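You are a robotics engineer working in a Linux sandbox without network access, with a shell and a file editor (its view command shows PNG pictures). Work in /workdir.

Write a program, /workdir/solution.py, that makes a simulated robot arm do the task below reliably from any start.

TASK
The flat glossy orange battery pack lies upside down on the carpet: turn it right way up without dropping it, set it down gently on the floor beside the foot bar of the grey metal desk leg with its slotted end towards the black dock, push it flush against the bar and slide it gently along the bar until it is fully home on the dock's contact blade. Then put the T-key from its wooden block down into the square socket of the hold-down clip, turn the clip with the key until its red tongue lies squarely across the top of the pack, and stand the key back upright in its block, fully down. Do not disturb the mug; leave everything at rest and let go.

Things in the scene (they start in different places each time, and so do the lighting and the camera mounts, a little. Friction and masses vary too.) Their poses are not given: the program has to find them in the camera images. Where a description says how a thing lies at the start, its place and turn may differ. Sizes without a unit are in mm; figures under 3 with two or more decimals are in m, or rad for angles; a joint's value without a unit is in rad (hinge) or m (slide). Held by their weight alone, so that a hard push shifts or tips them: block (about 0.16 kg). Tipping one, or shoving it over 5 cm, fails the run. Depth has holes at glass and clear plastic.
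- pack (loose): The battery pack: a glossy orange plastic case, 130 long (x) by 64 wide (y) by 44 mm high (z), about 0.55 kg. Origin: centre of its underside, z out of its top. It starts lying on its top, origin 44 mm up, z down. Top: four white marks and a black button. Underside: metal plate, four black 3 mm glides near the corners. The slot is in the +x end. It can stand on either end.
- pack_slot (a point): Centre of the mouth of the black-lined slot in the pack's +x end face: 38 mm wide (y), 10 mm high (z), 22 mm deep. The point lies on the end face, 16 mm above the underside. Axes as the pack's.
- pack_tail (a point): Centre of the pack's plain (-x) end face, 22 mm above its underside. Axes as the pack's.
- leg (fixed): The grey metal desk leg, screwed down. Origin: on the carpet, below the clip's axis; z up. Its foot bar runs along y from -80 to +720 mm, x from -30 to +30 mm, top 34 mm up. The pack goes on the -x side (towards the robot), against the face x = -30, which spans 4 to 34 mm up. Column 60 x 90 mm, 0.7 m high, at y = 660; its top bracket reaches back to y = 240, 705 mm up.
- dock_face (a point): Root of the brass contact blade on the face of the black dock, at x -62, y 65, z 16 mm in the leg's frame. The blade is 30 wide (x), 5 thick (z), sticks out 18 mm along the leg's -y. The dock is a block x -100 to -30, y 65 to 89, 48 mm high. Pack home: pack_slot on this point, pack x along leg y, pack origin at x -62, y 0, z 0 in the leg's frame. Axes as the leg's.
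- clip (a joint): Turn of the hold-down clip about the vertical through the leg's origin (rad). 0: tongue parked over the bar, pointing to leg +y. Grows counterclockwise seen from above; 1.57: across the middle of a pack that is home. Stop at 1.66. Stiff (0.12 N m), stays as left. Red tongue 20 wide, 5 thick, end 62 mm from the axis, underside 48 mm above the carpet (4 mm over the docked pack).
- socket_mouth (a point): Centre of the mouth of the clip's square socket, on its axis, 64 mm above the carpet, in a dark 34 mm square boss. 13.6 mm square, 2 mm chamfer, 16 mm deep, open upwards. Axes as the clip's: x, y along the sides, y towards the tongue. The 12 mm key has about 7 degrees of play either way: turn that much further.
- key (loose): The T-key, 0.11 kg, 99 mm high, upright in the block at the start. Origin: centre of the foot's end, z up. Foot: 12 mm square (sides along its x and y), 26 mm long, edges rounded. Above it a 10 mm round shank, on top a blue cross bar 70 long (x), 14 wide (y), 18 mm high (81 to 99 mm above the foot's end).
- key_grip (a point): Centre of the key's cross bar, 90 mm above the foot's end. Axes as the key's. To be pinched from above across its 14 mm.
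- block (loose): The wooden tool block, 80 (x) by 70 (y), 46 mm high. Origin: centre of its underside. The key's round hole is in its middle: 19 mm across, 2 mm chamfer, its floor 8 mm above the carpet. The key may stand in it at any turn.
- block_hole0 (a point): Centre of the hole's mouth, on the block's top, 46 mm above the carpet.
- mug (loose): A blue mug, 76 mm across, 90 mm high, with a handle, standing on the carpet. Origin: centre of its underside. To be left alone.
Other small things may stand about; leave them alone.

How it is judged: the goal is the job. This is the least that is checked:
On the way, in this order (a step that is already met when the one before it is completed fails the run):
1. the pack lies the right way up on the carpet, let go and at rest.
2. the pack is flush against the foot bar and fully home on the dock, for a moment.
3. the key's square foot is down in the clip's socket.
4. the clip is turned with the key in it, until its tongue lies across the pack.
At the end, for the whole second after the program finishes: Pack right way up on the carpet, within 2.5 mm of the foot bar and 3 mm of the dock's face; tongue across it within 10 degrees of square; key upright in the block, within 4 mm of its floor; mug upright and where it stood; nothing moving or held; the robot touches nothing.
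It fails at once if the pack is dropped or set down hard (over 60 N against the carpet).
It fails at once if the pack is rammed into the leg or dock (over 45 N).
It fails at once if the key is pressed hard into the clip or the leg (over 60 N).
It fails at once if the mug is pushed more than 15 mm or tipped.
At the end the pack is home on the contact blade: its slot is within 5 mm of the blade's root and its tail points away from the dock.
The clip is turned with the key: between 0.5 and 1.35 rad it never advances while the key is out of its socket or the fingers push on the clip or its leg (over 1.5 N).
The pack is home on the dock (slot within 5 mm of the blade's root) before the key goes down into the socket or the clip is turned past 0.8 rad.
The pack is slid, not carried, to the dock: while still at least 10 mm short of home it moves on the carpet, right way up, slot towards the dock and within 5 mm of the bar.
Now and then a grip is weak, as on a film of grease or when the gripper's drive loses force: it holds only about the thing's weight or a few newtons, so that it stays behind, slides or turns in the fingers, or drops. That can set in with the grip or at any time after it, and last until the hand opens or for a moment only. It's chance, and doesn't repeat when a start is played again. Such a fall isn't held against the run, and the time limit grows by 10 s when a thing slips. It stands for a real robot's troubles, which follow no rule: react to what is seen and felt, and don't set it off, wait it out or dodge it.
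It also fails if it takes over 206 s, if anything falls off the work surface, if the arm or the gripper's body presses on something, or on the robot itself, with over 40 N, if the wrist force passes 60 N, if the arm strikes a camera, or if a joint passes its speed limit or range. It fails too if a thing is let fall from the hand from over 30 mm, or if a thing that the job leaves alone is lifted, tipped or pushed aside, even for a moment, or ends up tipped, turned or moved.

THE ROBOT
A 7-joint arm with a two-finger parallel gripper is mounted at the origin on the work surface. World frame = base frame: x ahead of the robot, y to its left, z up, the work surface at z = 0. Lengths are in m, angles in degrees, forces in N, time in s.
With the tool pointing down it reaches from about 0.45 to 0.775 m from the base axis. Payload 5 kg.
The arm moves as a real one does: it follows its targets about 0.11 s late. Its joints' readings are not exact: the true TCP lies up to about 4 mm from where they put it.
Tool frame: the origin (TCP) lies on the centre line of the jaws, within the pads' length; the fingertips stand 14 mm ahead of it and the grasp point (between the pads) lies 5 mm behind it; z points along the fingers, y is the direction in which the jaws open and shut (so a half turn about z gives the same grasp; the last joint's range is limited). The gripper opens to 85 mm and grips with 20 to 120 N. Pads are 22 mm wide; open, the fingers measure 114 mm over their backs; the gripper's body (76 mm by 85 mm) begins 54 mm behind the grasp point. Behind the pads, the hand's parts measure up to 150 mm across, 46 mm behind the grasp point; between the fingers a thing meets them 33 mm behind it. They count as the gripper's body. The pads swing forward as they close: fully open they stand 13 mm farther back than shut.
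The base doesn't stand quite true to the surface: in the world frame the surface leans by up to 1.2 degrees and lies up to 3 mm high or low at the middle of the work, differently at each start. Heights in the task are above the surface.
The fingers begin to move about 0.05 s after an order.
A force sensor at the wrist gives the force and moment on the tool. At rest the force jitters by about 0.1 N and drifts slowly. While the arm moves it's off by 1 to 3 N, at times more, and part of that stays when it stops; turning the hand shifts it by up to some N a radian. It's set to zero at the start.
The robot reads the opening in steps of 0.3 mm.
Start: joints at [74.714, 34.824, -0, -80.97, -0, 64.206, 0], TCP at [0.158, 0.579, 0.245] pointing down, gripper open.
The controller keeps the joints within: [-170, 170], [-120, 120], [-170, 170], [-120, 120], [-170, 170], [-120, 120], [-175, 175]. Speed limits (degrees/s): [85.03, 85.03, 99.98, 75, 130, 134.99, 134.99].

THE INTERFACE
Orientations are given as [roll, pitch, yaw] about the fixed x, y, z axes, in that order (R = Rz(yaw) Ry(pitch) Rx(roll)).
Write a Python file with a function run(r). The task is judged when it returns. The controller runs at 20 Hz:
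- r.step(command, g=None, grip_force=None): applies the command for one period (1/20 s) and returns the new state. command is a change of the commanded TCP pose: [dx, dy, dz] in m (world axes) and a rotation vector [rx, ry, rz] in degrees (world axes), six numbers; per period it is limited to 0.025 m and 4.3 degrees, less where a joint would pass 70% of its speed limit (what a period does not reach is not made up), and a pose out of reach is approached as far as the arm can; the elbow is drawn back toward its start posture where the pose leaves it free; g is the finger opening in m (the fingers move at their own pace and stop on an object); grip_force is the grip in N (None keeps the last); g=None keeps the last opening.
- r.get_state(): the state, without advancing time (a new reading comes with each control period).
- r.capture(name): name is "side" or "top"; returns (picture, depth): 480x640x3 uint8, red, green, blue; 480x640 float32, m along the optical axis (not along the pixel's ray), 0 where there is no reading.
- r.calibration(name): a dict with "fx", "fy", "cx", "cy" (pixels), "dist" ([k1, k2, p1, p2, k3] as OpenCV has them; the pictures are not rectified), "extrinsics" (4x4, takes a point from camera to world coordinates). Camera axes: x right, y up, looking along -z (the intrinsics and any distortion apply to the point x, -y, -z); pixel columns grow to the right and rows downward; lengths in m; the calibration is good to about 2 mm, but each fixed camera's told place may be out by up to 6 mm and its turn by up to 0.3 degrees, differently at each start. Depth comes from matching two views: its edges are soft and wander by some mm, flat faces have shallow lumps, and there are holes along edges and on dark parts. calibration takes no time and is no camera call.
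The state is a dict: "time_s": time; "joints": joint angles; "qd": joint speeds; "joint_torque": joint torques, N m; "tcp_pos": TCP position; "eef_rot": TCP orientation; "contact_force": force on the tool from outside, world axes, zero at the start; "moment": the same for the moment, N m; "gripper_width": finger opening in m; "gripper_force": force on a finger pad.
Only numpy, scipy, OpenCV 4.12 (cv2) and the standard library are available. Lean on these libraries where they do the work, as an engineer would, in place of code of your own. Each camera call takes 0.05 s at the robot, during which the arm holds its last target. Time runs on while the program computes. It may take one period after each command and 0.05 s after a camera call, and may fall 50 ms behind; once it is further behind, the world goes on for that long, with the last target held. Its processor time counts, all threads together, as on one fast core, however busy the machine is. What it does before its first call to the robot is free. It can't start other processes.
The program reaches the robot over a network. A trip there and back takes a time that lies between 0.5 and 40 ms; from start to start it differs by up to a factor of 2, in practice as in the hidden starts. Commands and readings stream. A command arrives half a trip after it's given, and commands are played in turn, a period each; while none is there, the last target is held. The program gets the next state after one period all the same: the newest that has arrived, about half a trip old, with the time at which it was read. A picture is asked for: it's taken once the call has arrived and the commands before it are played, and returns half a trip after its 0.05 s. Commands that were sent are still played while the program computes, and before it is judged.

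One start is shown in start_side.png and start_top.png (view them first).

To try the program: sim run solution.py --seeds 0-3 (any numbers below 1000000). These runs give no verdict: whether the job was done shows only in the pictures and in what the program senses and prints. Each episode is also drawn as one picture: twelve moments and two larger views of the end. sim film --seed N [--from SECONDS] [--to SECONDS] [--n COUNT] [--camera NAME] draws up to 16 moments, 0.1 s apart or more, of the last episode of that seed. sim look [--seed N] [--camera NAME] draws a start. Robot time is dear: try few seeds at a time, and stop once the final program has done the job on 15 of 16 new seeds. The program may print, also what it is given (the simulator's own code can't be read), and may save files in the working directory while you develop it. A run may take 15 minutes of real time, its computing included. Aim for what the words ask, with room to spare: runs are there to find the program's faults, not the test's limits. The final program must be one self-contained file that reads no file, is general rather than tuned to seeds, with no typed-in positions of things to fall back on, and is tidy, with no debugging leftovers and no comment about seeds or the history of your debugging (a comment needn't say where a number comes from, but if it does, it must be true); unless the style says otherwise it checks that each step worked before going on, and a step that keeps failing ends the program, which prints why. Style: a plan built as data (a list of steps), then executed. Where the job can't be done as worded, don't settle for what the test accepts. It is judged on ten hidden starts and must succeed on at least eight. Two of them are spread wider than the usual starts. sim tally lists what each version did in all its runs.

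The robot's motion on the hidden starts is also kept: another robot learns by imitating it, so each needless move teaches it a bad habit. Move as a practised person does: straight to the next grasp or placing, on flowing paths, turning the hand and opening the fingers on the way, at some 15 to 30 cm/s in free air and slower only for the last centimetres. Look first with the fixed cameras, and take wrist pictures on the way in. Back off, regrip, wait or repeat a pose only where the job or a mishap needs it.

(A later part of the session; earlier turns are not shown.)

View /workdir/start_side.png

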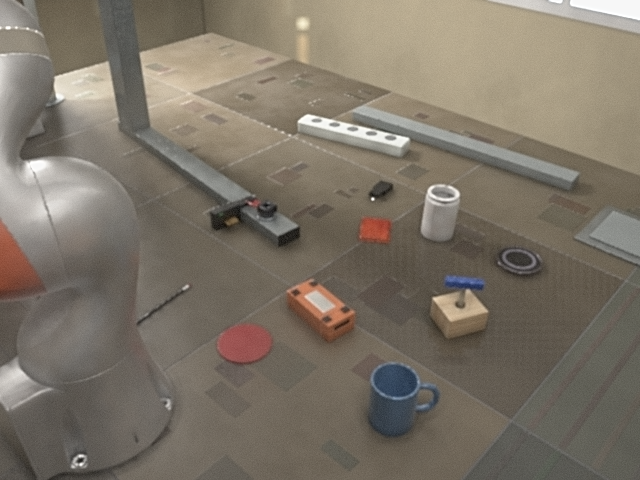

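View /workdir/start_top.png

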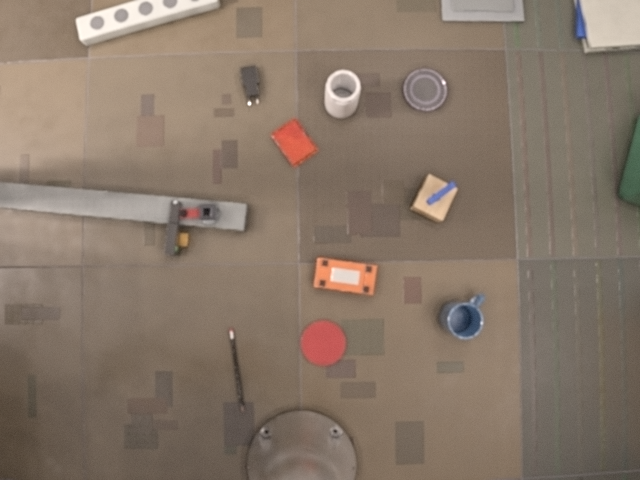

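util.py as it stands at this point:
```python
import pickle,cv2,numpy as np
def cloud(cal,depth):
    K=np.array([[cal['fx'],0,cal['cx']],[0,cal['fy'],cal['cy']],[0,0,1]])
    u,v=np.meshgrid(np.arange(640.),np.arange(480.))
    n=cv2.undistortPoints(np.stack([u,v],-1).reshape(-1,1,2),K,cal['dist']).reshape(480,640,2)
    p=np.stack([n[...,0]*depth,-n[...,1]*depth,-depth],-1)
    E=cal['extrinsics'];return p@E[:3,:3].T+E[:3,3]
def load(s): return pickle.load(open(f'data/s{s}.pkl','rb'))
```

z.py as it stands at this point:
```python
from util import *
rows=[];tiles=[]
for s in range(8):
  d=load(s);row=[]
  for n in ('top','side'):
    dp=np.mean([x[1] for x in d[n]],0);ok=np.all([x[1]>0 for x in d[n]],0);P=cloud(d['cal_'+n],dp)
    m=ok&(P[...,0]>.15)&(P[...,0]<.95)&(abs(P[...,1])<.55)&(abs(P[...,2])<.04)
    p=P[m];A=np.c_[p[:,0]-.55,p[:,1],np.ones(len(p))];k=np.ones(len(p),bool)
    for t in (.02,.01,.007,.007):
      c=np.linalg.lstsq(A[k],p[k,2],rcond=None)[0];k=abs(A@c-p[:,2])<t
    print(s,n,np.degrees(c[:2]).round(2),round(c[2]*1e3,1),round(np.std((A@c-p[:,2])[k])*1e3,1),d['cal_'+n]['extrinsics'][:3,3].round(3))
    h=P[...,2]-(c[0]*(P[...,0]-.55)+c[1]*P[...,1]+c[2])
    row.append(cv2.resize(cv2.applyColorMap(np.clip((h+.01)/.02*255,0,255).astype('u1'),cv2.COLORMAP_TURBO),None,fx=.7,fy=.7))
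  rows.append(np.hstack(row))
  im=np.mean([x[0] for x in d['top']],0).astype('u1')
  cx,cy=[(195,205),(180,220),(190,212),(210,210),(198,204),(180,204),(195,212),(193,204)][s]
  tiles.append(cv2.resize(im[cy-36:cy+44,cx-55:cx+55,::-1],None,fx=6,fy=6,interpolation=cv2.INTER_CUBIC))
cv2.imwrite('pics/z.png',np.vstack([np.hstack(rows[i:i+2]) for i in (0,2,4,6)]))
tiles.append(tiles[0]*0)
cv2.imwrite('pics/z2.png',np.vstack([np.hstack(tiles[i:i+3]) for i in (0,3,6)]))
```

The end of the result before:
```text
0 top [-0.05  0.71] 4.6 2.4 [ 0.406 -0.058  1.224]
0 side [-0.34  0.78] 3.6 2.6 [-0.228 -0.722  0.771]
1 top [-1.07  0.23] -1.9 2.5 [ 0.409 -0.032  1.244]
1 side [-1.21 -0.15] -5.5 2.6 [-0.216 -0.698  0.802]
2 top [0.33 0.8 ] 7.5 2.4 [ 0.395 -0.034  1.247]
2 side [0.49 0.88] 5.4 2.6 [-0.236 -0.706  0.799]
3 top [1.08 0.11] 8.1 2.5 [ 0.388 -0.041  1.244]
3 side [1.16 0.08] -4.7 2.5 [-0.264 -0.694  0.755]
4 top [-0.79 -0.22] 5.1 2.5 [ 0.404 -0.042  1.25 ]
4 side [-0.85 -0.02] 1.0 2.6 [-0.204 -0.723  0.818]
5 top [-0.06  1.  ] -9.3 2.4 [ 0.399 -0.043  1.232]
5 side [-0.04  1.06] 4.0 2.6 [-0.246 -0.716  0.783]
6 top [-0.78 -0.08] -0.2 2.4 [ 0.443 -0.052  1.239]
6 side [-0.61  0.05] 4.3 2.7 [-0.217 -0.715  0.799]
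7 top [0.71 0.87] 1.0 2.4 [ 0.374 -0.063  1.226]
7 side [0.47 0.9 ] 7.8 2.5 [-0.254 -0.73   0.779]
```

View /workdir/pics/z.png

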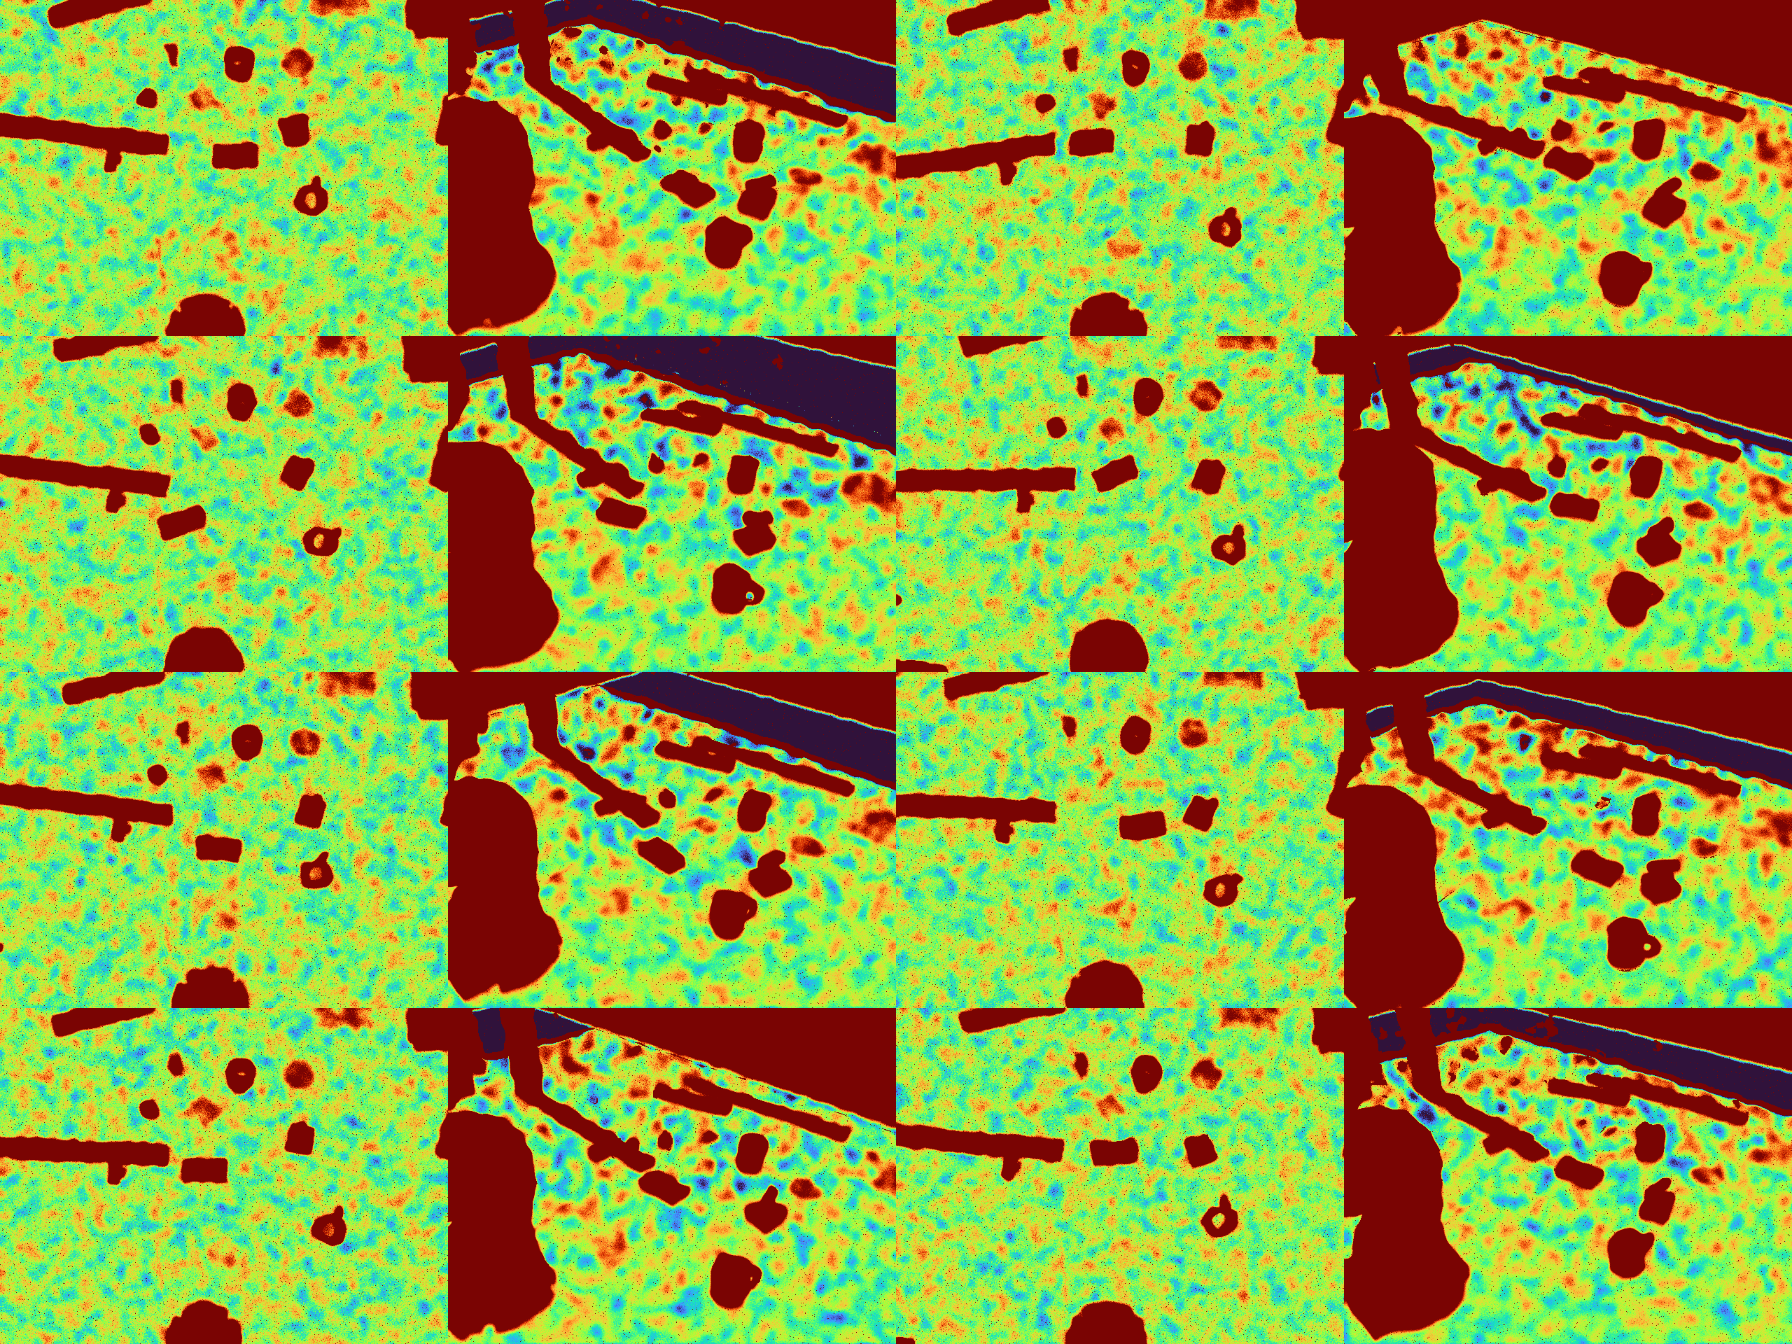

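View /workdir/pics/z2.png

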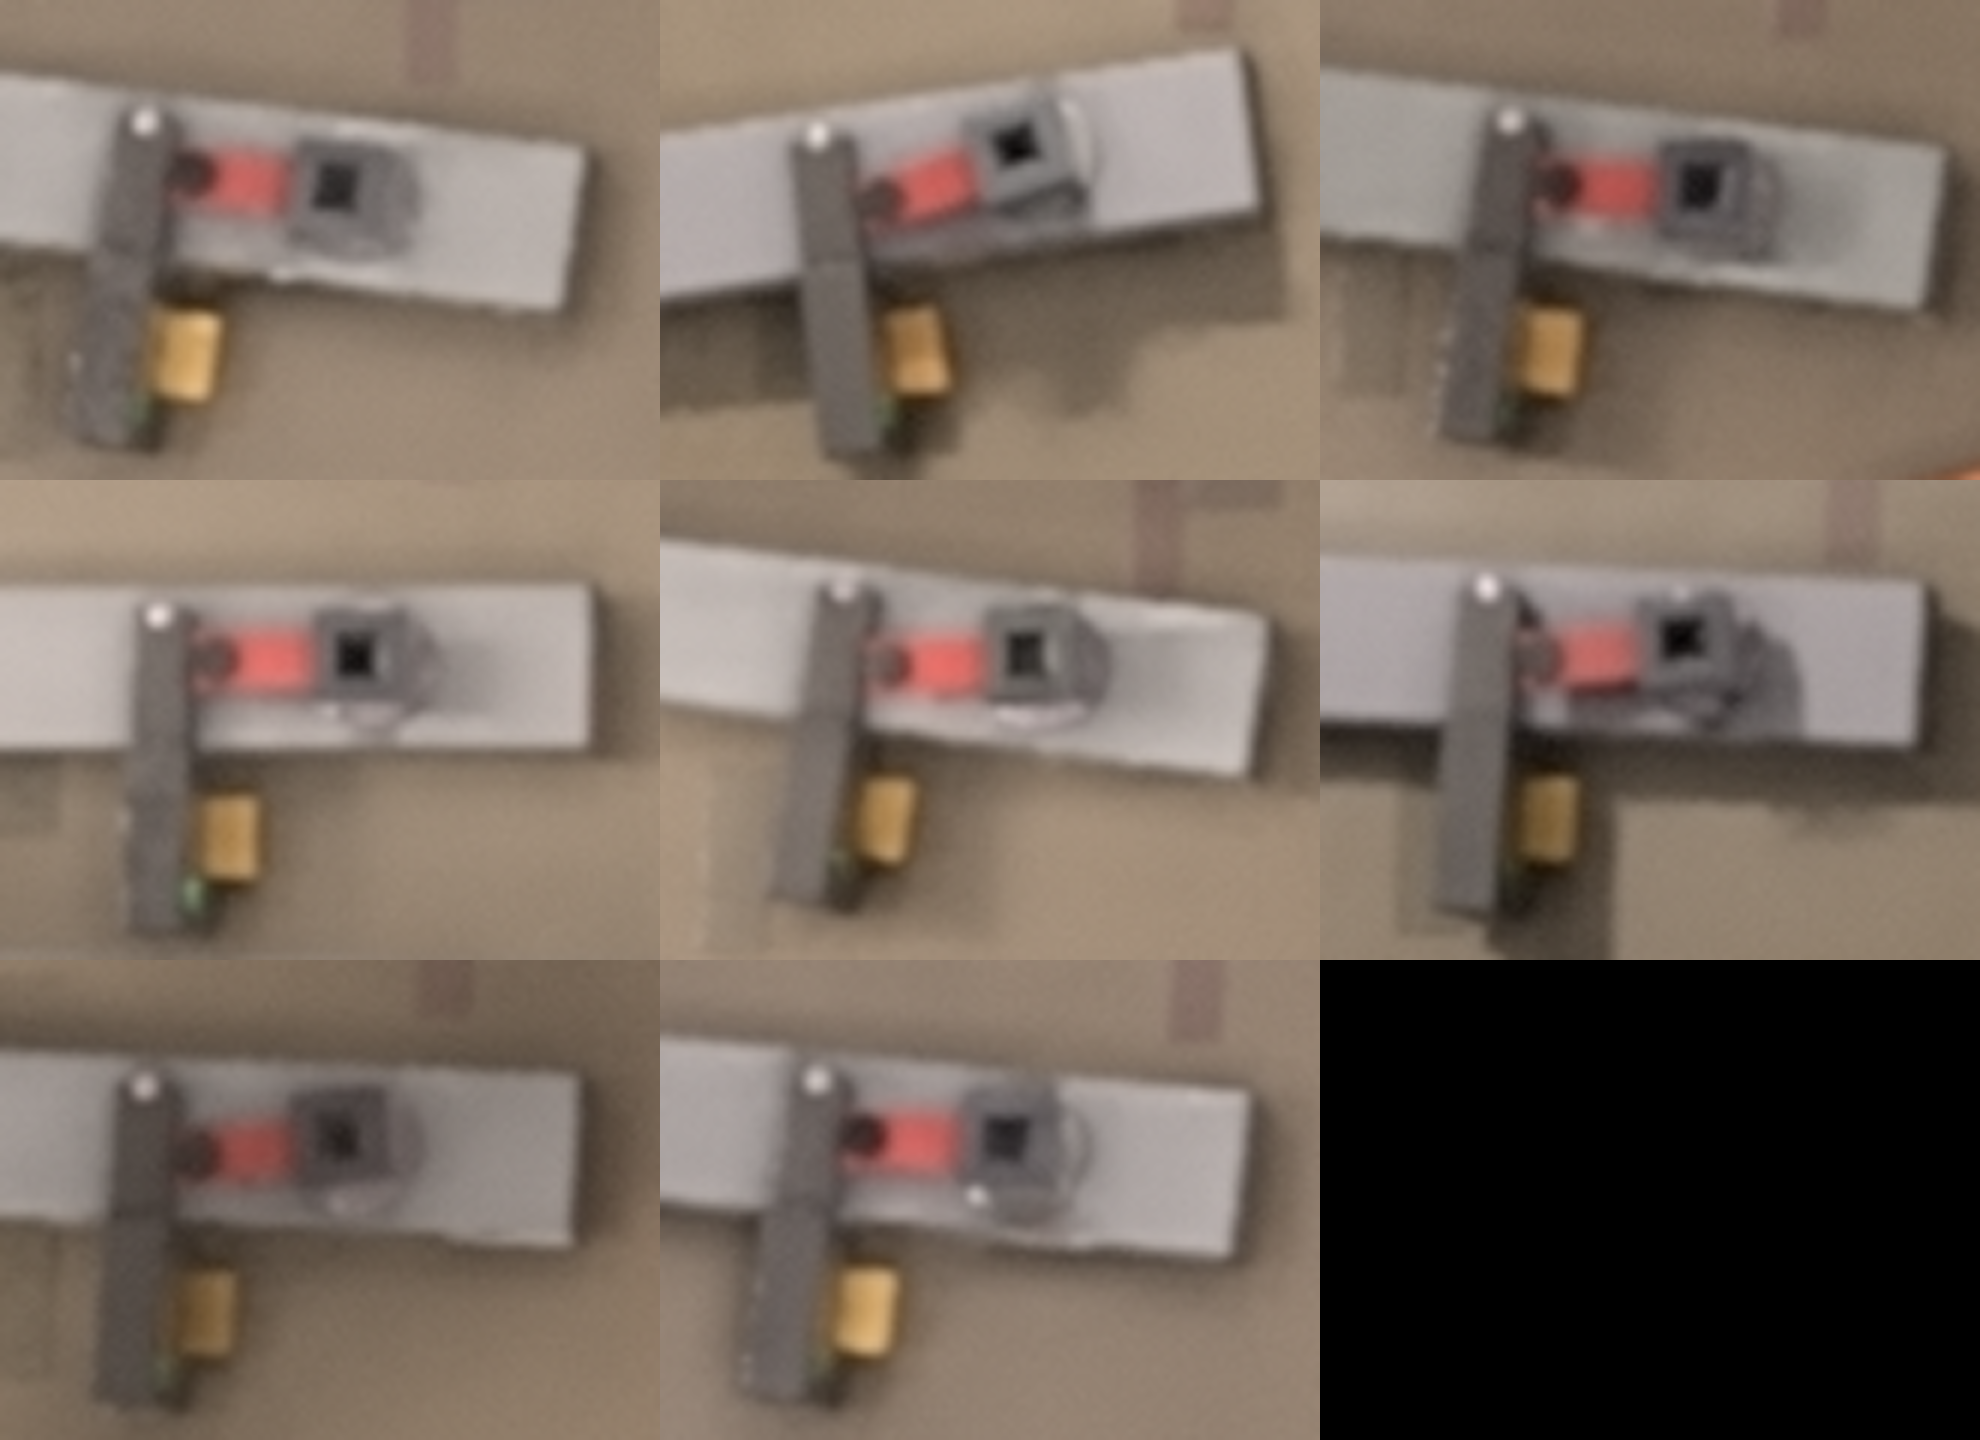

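```bash
cd /workdir; mkdir -p src; cat > src/a_head.py <<'E'
"""Turn the battery pack over, slide it onto its dock and lock it down with the T-key.

The scene is measured with the two fixed cameras, a plan is built from it as a list of steps, and
the steps are executed in turn. Every step checks its own result; after a mishap the hand lets go,
the scene is measured again and the plan is rebuilt from what is left to do.

Poses are 4x4 matrices in the floor frame (the world frame, leaned so that the carpet is z = 0).
Lengths are in m, angles in rad, forces in N.
"""
from collections import Counter, deque, namedtuple

import cv2
import numpy as np
from scipy import ndimage
from scipy.optimize import least_squares
from scipy.spatial.transform import Rotation, Slerp

cv2.setNumThreads(1)
deg = np.radians
X, Y, UP = np.eye(3)

# The pack, in a frame at the centre of its 130 x 64 x 44 mm outline.
PACK_HALF = np.array([0.065, 0.032, 0.022])
GLIDE = 0.003
CASE = ((-0.065, -0.032, -0.022 + GLIDE), (0.065, 0.032, 0.022))
# What is not orange on it, as (axis of the face, side, centre, half size): slot, plate, glides.
PACK_MARKS = [(0, 1, (0.065, 0, -0.006), (0, 0.019, 0.005)),
              (2, -1, (-0.002, 0, -0.019), (0.029, 0.015, 0))]
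PACK_MARKS += [(2, -1, (x, y, -0.019), (0.006, 0.006, 0))
               for x in (-0.047, 0.047) for y in (-0.021, 0.021)]

# The leg, in its own frame.
BAR_HALF_WIDTH, BAR_END, BAR_TOP = 0.030, -0.080, 0.034
PACK_HOME = np.array([-0.062, 0.0, 0.022])
SOCKET_MOUTH, SOCKET_FLOOR, TONGUE_TOP = 0.064, 0.048, 0.053
SOCKET_PLAY = deg(7)

# The key, in a frame at the centre of its cross bar, and its block.
CROSS_BAR = ((-0.035, -0.007, -0.009), (0.035, 0.007, 0.009))
KEY_LENGTH = 0.090
BLOCK_TOP, HOLE_FLOOR = 0.046, 0.008

# Weights on (red, green, blue) that make one thing stand out from its surroundings.
ORANGE, BLUE, GREY, RED = (1, -1.15, 0), (-0.5, -0.5, 1), (-0.5, 0, 1), (1, -3, 2)

WORK_MIDDLE = np.array([0.55, -0.05, 0.0])      # where the carpet is closest to the world's z = 0


class Mishap(Exception):
    """A step did not have the result it should have."""


# ---------------------------------------------------------------------------------- geometry

def pose(rot=np.eye(3), at=(0, 0, 0)):
    matrix = np.eye(4)
    matrix[:3, :3], matrix[:3, 3] = rot, at
    return matrix


def about(axis, angle):
    return Rotation.from_rotvec(np.asarray(axis) * angle).as_matrix()


def place(frame, points):
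    """Points given in `frame`, expressed in its parent."""
    return np.asarray(points, float) @ frame[:3, :3].T + frame[:3, 3]


def local(frame, points):
    """Points given in the parent of `frame`, expressed in `frame`."""
    return (np.asarray(points, float) - frame[:3, 3]) @ frame[:3, :3]


def shifted(frame, by):
    return pose(frame[:3, :3], frame[:3, 3] + by)


def unit(vector):
    return vector / np.linalg.norm(vector)


def heading(vector):
    return np.arctan2(vector[1], vector[0])


def wrap(angle, period=2 * np.pi):
    return (angle + period / 2) % period - period / 2


def rotation_between(a, b):
    """The rotation vector that takes the orientation of pose a to that of pose b."""
    return Rotation.from_matrix(b[:3, :3] @ a[:3, :3].T).as_rotvec()


def aligning(a, b):
    """The smallest rotation that takes direction a to direction b."""
    return Rotation.align_vectors([b], [a])[0].as_matrix()


def corners(low, high):
    return np.array(np.meshgrid(*zip(low, high), indexing="ij")).reshape(3, -1).T


def resting_height(rot):
    """How high the pack's centre is when, so oriented, it just touches the carpet."""
    return np.abs(rot[2]) @ PACK_HALF

E
cat > src/b_see.py <<'E'

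# ---------------------------------------------------------------------------------- cameras

class Camera:
    def __init__(self, r, name):
        cal = r.calibration(name)
        self.r, self.name = r, name
        self.matrix = np.array([[cal["fx"], 0, cal["cx"]], [0, cal["fy"], cal["cy"]], [0, 0, 1]])
        self.dist = np.asarray(cal["dist"], float)
        self.frame = np.asarray(cal["extrinsics"]) @ np.diag([1.0, -1, -1, 1])
        self.depth_scale = 1.0

    def project(self, points):
        seen = local(self.frame, points).reshape(-1, 1, 3)
        return cv2.projectPoints(seen, np.zeros(3), np.zeros(3), self.matrix, self.dist)[0][:, 0]

    def rays(self, pixels):
        flat = cv2.undistortPoints(np.asarray(pixels, float).reshape(-1, 1, 2), self.matrix, self.dist)
        return np.c_[flat[:, 0], np.ones(len(flat))] @ self.frame[:3, :3].T

    def at_height(self, pixels, z):
        rays, eye = self.rays(pixels), self.frame[:3, 3]
        return eye + rays * ((z - eye[2]) / rays[:, 2:])

    def view(self):
        return View(self, *self.r.capture(self.name))


class View:
    """One picture with its depth."""

    def __init__(self, camera, picture, depth):
        self.camera, self.picture, self.depth = camera, picture, depth

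    def points(self, mask=None, stride=1):
        """The pixels of `mask` that have a depth, and their places."""
        known = self.depth > 0 if mask is None else mask & (self.depth > 0)
        rows, cols = (stride * index for index in np.nonzero(known[::stride, ::stride]))
        pixels = np.c_[cols, rows]
        if not len(pixels):
            return pixels, np.zeros((0, 3))
        depth = self.depth[rows, cols, None] * self.camera.depth_scale
        return pixels, self.camera.frame[:3, 3] + self.camera.rays(pixels) * depth

    def colours(self, pixels):
        grid = np.asarray(pixels, np.float32).reshape(-1, 2).T
        return np.stack([ndimage.map_coordinates(self.picture[..., k], grid[::-1], float, order=1)
                         for k in range(3)], -1).reshape(*np.shape(pixels)[:-1], 3)

    def coloured(self, hues, saturation):
        """Mask of the pixels whose hue (degrees) is in a range and that are saturated enough."""
        hsv = cv2.cvtColor(cv2.blur(self.picture, (3, 3)), cv2.COLOR_RGB2HSV)
        return cv2.inRange(hsv, (hues[0] / 2, 255 * saturation, 40), (hues[1] / 2, 255, 255)) > 0


def floor_plane(view):
    """Normal of the carpet, and a point on it, as a camera's depth shows them."""
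    points = view.points(stride=4)[1]
    points = points[np.linalg.norm(points - WORK_MIDDLE, axis=1) < 0.5]
    terms = np.c_[points[:, :2] - WORK_MIDDLE[:2], np.ones(len(points))]
    fit = np.zeros(3)
    for band in (0.03, 0.015, 0.008, 0.006):
        near = np.abs(terms @ fit - points[:, 2]) < band
        fit = np.linalg.lstsq(terms[near], points[near, 2], rcond=None)[0]
    return unit(np.r_[-fit[:2], 1]), WORK_MIDDLE + fit[2] * UP


def level_cameras(views):
    """Puts the cameras in the floor frame, and returns that frame's pose in the world."""
    planes = [floor_plane(view) for view in views]
    lean = aligning(UP, unit(sum(normal for normal, _ in planes)))
    floor = pose(lean, WORK_MIDDLE - lean @ WORK_MIDDLE)
    for view, (normal, point) in zip(views, planes):
        camera = view.camera
        eye = local(floor, camera.frame[:3, 3])
        measured_height = (camera.frame[:3, 3] - point) @ normal
        eye[2] += 0.3 * (measured_height - eye[2])      # the told height is the better of the two
        camera.depth_scale = eye[2] / measured_height
        camera.frame = pose(aligning(normal, UP) @ camera.frame[:3, :3], eye)
    return floor


def outline_edges(view, solid, tint, reach):
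    """Searches across the outline of a convex solid for the places where `tint` falls off.

    Returns the outline's sample points as weights on the solid's corners, the outline's normals,
    the edge pixels found and the share of the samples that have one.
    """
    pixels = view.camera.project(solid)
    hull = cv2.convexHull(pixels.astype(np.float32), returnPoints=False)[:, 0]
    mix, normals = [], []
    for i, j in zip(hull, np.roll(hull, -1)):
        side = pixels[j] - pixels[i]
        length = np.linalg.norm(side)
        normal = np.array([side[1], -side[0]]) / max(length, 1e-6)
        normal *= np.sign(normal @ (pixels[i] - pixels.mean(axis=0)))
        for share in np.arange(2, length - 1.9, max(1.5, length / 40)) / length:
            mix.append(np.eye(len(solid))[i] * (1 - share) + np.eye(len(solid))[j] * share)
            normals.append(normal)
    mix, normals = np.array(mix), np.array(normals)
    start = view.camera.project(mix @ solid)
    offsets = np.arange(-reach - 2, reach + 2.1, 0.25)
    profiles = view.colours(start[:, None] + offsets[:, None] * normals[:, None]) @ tint
    fall = -ndimage.gaussian_filter1d(profiles, 3, axis=1, order=1)[:, 8:-8] * 4
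    best = fall.argmax(axis=1)
    found = (best > 0) & (best < fall.shape[1] - 1)
    found &= fall.max(axis=1) > max(3.0, 0.3 * np.percentile(fall.max(axis=1), 75))
    edges = start + offsets[8:-8][best, None] * normals
    return mix[found], normals[found], edges[found], found.size


def fit_outline(views, shape, tint, posed, give, reaches=(5, 3, 2)):
    """Fits the outline of `shape` (corners of a convex solid) to pictures.

    `posed` makes a pose from some parameters, which start at zero and are expected to change by
    about `give`. Returns the pose and the share of the outline that lies on an edge.
    """
    give = np.asarray(give, float)

    def misfit(x):
        solid = place(posed(x * give), shape)
        return np.concatenate([((view.camera.project(mix @ solid) - edges) * normals).sum(axis=1)
                               for view, (mix, normals, edges, _) in zip(views, found) if len(mix)]
                              + [0.3 * x])

    x = np.zeros(len(give))
    for reach in reaches:
        found = [outline_edges(view, place(posed(x * give), shape), tint, reach) for view in views]
        fit = least_squares(misfit, x, loss="cauchy", f_scale=reach / 4, max_nfev=8, xtol=1e-3)
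        x = fit.x
    return posed(x * give), np.sum(np.abs(fit.fun[:-len(x)]) < 1) / sum(f[3] for f in found)


def on_the_level(start):
    """Poses for fit_outline: `start` shifted along the floor and turned about the vertical."""
    return lambda x: pose(about(UP, x[2]) @ start[:3, :3], start[:3, 3] + (x[0], x[1], 0))


def largest_patch(pixels):
    """Which of the pixels belong to the largest connected patch."""
    mask = np.zeros((480, 640), np.uint8)
    mask[pixels[:, 1], pixels[:, 0]] = 1
    labels = cv2.connectedComponents(cv2.dilate(mask, np.ones((5, 5), np.uint8)))[1]
    labels = labels[pixels[:, 1], pixels[:, 0]]
    return labels == np.bincount(labels).argmax()


def footprint(points):
    """Centre of the smallest rectangle round points, and the heading of its long side."""
    centre, size, angle = cv2.minAreaRect((points[:, :2] * 1000).astype(np.float32))
    return np.array(centre) / 1000, deg(angle if size[0] > size[1] else angle + 90)


# ---------------------------------------------------------------------------------- finding things

def marks_agreement(views, pack):
    """How well the pack's slot, plate and glides would explain the pictures in this pose."""
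    score = 0.0
    for view in views:
        eye = local(pack, view.camera.frame[:3, 3])
        for axis, side, centre, half in PACK_MARKS:
            facing = side * unit(eye - centre)[axis]
            if facing > 0.2:
                spots = centre + corners(-np.array(half), half) * (0.3, 0.4, 0.3)
                colours = view.colours(view.camera.project(place(pack, spots)))
                orange = np.mean(colours @ ORANGE) / 255
                score += facing * (0.15 - orange)
    return score


def find_pack(top, side):
    """The pose of the pack, resting on any of its faces."""
    pixels, points = top.points(top.coloured((11, 28), 0.5))
    raised = (points[:, 2] > 0.025) & (points[:, 2] < 0.16)
    if raised.sum() < 100:
        raise Mishap("the pack is not to be seen")
    pixels, points = pixels[raised], points[raised]
    patch = largest_patch(pixels)
    pixels, heights = pixels[patch], points[patch, 2]
    upright_axis = np.argmin(np.abs(2 * PACK_HALF - np.percentile(heights, 75)))
    height = 2 * PACK_HALF[upright_axis]
    centre, yaw = footprint(top.camera.at_height(pixels[heights > height - 0.02], height))
    lying = (about(Y, deg(90))[:, :] if upright_axis == 0 else about(X, deg(90)) if upright_axis == 1
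             else np.eye(3))
    rot = about(UP, yaw + (deg(90) if upright_axis == 0 else 0)) @ lying
    rough = pose(rot, np.r_[centre, height / 2])
    twins = [pose(np.diag(signs)) for signs in ((1, 1, 1), (1, -1, -1), (-1, 1, -1), (-1, -1, 1))]
    fits = [fit_outline([view], corners(*CASE), ORANGE, on_the_level(rough), (0.01, 0.01, 0.1))[0]
            for view in (top, side)]
    twin = max(twins, key=lambda t: marks_agreement([top], fits[0] @ t)
               + marks_agreement([side], fits[1] @ t))
    pack, share = fit_outline([top], corners(*CASE), ORANGE, on_the_level(fits[0] @ twin),
                              (0.01, 0.01, 0.1), (3, 2))
    if share < 0.5:
        raise Mishap("the pack's outline is not clear")
    return pack


def find_leg(top):
    """The leg's pose, from the longest thing that is as high as its foot bar."""
    pixels, points = top.points(~top.coloured((11, 28), 0.45), stride=2)
    level = np.abs(points[:, 2] - BAR_TOP) < 0.008
    mask = np.zeros((240, 320), np.uint8)
    mask[pixels[level, 1] // 2, pixels[level, 0] // 2] = 1
    mask = cv2.morphologyEx(mask, cv2.MORPH_CLOSE, np.ones((3, 3), np.uint8))
    mask = cv2.morphologyEx(mask, cv2.MORPH_OPEN, np.ones((5, 5), np.uint8))
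    red = top.points(top.coloured((0, 9), 0.35) | top.coloured((345, 360), 0.35))[1]
    red = red[np.abs(red[:, 2] - TONGUE_TOP) < 0.015]
    if len(red) < 10:
        raise Mishap("the clip's tongue is not to be seen")
    labels = cv2.connectedComponents(mask)[1]
    patches = [top.camera.at_height(2 * np.argwhere(labels == k)[:, ::-1], BAR_TOP)
               for k in range(1, labels.max() + 1)]
    patches = [p for p in patches
               if np.sum(np.linalg.norm(red[:, None] - p[::3], axis=2).min(axis=1) < 0.07) >= 10]
    if not patches:
        raise Mishap("the leg's foot bar is not to be seen")
    bar = max(patches, key=len)
    line = cv2.fitLine(bar[:, :2].astype(np.float32) * 1000, cv2.DIST_HUBER, 30, 0.01, 0.001)[:, 0]
    along, middle = np.r_[line[:2], 0], np.r_[line[2:] / 1000, 0]
    along *= np.sign((middle - np.median(red, axis=0)) @ along)
    axes = pose(about(UP, heading(along) - np.pi / 2), middle)
    # The bar's free end is where the run of raised carpet along its centre line stops.
    near = local(axes, points[points[:, 2] > BAR_TOP / 2])
    run = np.sort(near[(np.abs(near[:, 0]) < 0.015) & (near[:, 1] < 0), 1])[::-1]
    end = run[np.argmax(np.r_[-np.diff(run), 1] > 0.008)]
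    rough = shifted(axes, along * (end - BAR_END))
    face = corners((-BAR_HALF_WIDTH, BAR_END, BAR_TOP), (BAR_HALF_WIDTH, 0.35, BAR_TOP))[::2]
    leg, share = fit_outline([top], face, GREY, on_the_level(rough), (0.01, 0.01, 0.05), (7, 3, 2))
    if share < 0.4:
        raise Mishap("the foot bar's outline is not clear")
    return leg


def find_clip_angle(top, leg):
    """The direction in which the red tongue leaves the clip's axis."""
    angles = deg(np.arange(-30, 126.0))
    strip = np.array([(x, y, TONGUE_TOP) for x in np.linspace(-0.009, 0.009, 7)
                      for y in np.linspace(0.022, 0.040, 7)])
    spots = np.einsum("aij,nj->ani", Rotation.from_euler("z", angles).as_matrix(), strip)
    colours = top.colours(top.camera.project(place(leg, spots.reshape(-1, 3))))
    redness = (colours @ RED).reshape(len(angles), -1).mean(axis=1)
    if redness.max() - np.median(redness) < 20:
        raise Mishap("the clip's tongue is not to be seen")
    weights = np.maximum(redness - (redness.max() + np.median(redness)) / 2, 0)
    return np.average(angles, weights=weights)


def find_key(top):
    """The pose of the key's cross bar, standing or lying."""
    mask = top.coloured((220, 255), 0.25)
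    count, labels, stats, _ = cv2.connectedComponentsWithStats(mask.astype(np.uint8))
    best = None
    for k in np.nonzero((stats[:, 4] > 60) & (stats[:, 4] < 600))[0]:
        points = top.points(labels == k)[1]
        if len(points) < 15 or np.hypot(*points[0, :2]) > 0.85:
            continue
        height = np.percentile(points[:, 2], 80)
        centre, yaw = footprint(top.camera.at_height(np.argwhere(labels == k)[:, ::-1], height))
        rough = pose(about(UP, yaw), np.r_[centre, height - 0.009])
        key, share = fit_outline([top], corners(*CROSS_BAR), BLUE, on_the_level(rough),
                                 (0.01, 0.01, 0.1), (3, 2))
        if best is None or share > best[1]:
            best = key, share
    if best is None or best[1] < 0.5:
        raise Mishap("the key is not to be seen")
    return best[0]

E
cat > tp.py <<'E'
import time,sys,glob
from util import load
exec(open('src/a_head.py').read()+open('src/b_see.py').read())
class R:
    def __init__(s,d,i=0): s.d=d;s.i=i
    def calibration(s,n): return s.d['cal_'+n]
    def capture(s,n): return s.d[n][s.i]
np.set_printoptions(precision=1,suppress=True,linewidth=200)
def draw(im,v,T,shape,col):
    p=v.camera.project(place(T,shape));h=cv2.convexHull(((p+.5)*4-.5).astype('f4'))
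    cv2.polylines(im,[(h*16).astype('i4')],True,col,1,cv2.LINE_AA,4)
f=lambda T:np.r_[T[:3,3]*1e3,np.degrees(heading(T[:3,0]))]
tiles=[]
for s in range(8):
  for i in range(2):
    r=R(load(s),i);t=time.process_time()
    top,side=[Camera(r,n).view() for n in('top','side')]
    fl=level_cameras([top,side]);pack=find_pack(top,side);leg=find_leg(top);clip=find_clip_angle(top,leg);key=find_key(top)
    t=time.process_time()-t
    ps,sh=fit_outline([side],corners(*CASE),ORANGE,on_the_level(pack),(.01,.01,.1),(8,4,2))
    k=key.copy();k[2,3]=.098
    kt,s1=fit_outline([top],corners(*CROSS_BAR),BLUE,on_the_level(k),(.01,.01,.1),(3,2))
    ks,s2=fit_outline([side],corners(*CROSS_BAR),BLUE,on_the_level(shifted(kt,ps[:3,3]-pack[:3,3])),(.01,.01,.1),(3,2))
    print(s,'%.2f'%t,'pack',f(pack),round(pack[2,2]),f(ps)-f(pack),'%.2f'%sh,'leg',f(leg),'clip %.1f'%np.degrees(clip),'key',f(kt),'%.0f'%(key[2,3]*1e3),f(ks)-f(kt),'%.2f %.2f'%(s1,s2))
  if s in(1,5):
    for v,P,K,b in((top,pack,kt,(140,150,470,270)),(side,ps,ks,(180,190,510,310))):
        im=cv2.resize(v.picture[...,::-1],None,fx=4,fy=4,interpolation=cv2.INTER_CUBIC)
        draw(im,v,P,corners(*CASE),(0,255,0));draw(im,v,K,corners(*CROSS_BAR),(0,255,0))
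        if v is top:
            draw(im,v,leg,corners((-.03,-.08,.034),(.03,.3,.034)),(0,255,0));C=leg@pose(about(UP,clip))
            draw(im,v,C,corners((-.0068,-.0068,.064),(.0068,.0068,.064)),(0,255,255));draw(im,v,C,corners((-.01,.017,.053),(.01,.062,.053)),(0,255,255))
        tiles.append(im[b[1]*4:b[3]*4,b[0]*4:b[2]*4])
cv2.imwrite('pics/z.png',np.vstack(tiles))
E
python3 tp.py
```

View /workdir/pics/z.png

```text
0 0.23 pack [543.5 -92.8  22.  -91.8] -1 [-2.7  0.5  0.  -2.2] 0.73 leg [588.6 207.    0.   -7.9] clip 0.5 key [ 622.5 -274.7   98.   152.5] 90 [-1.5 -1.   0.   6. ] 0.95 0.67
0 0.28 pack [544.4 -92.   22.  -91.9] -1 [-4.8 -0.7  0.  -1.6] 0.75 leg [589.8 207.7   0.   -8. ] clip 0.5 key [ 623.1 -274.    98.   152.3] 89 [-3.7 -3.1  0.   5.8] 0.95 0.62
1 0.16 pack [591.8  38.2  22.  -84.6] -1 [ 2.3 -3.5  0.  -2. ] 0.77 leg [575.  247.2   0.    7.3] clip 12.4 key [ 587.6 -297.2   98.   177.4] 94 [ 6.8 -4.6  0.   1.9] 0.55 0.48
1 0.19 pack [591.8  38.2  22.  -85. ] -1 [ 2.2 -3.2  0.  -1.9] 0.73 leg [574.9 247.2   0.    7.2] clip 12.3 key [ 588.3 -299.7   98.   178.1] 91 [ 6.4 -2.2  0.   1.4] 0.57 0.43
2 0.25 pack [453.3  76.7  22.  -74.6] -1 [-1.7  6.1  0.   2.9] 0.77 leg [575.5 208.5   0.   -6.6] clip 4.9 key [ 616.9 -285.7   98.   127.2] 89 [-2.6  5.9  0.   3.3] 0.95 0.85
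Traceback (most recent call last):
  File "/workdir/tp.py", line 18, in <module>
    fl=level_cameras([top,side]);pack=find_pack(top,side);leg=find_leg(top);clip=find_clip_angle(top,leg);key=find_key(top)
                                      ~~~~~~~~~^^^^^^^^^^
  File "<string>", line 303, in find_pack
Mishap: the pack's outline is not clear
```

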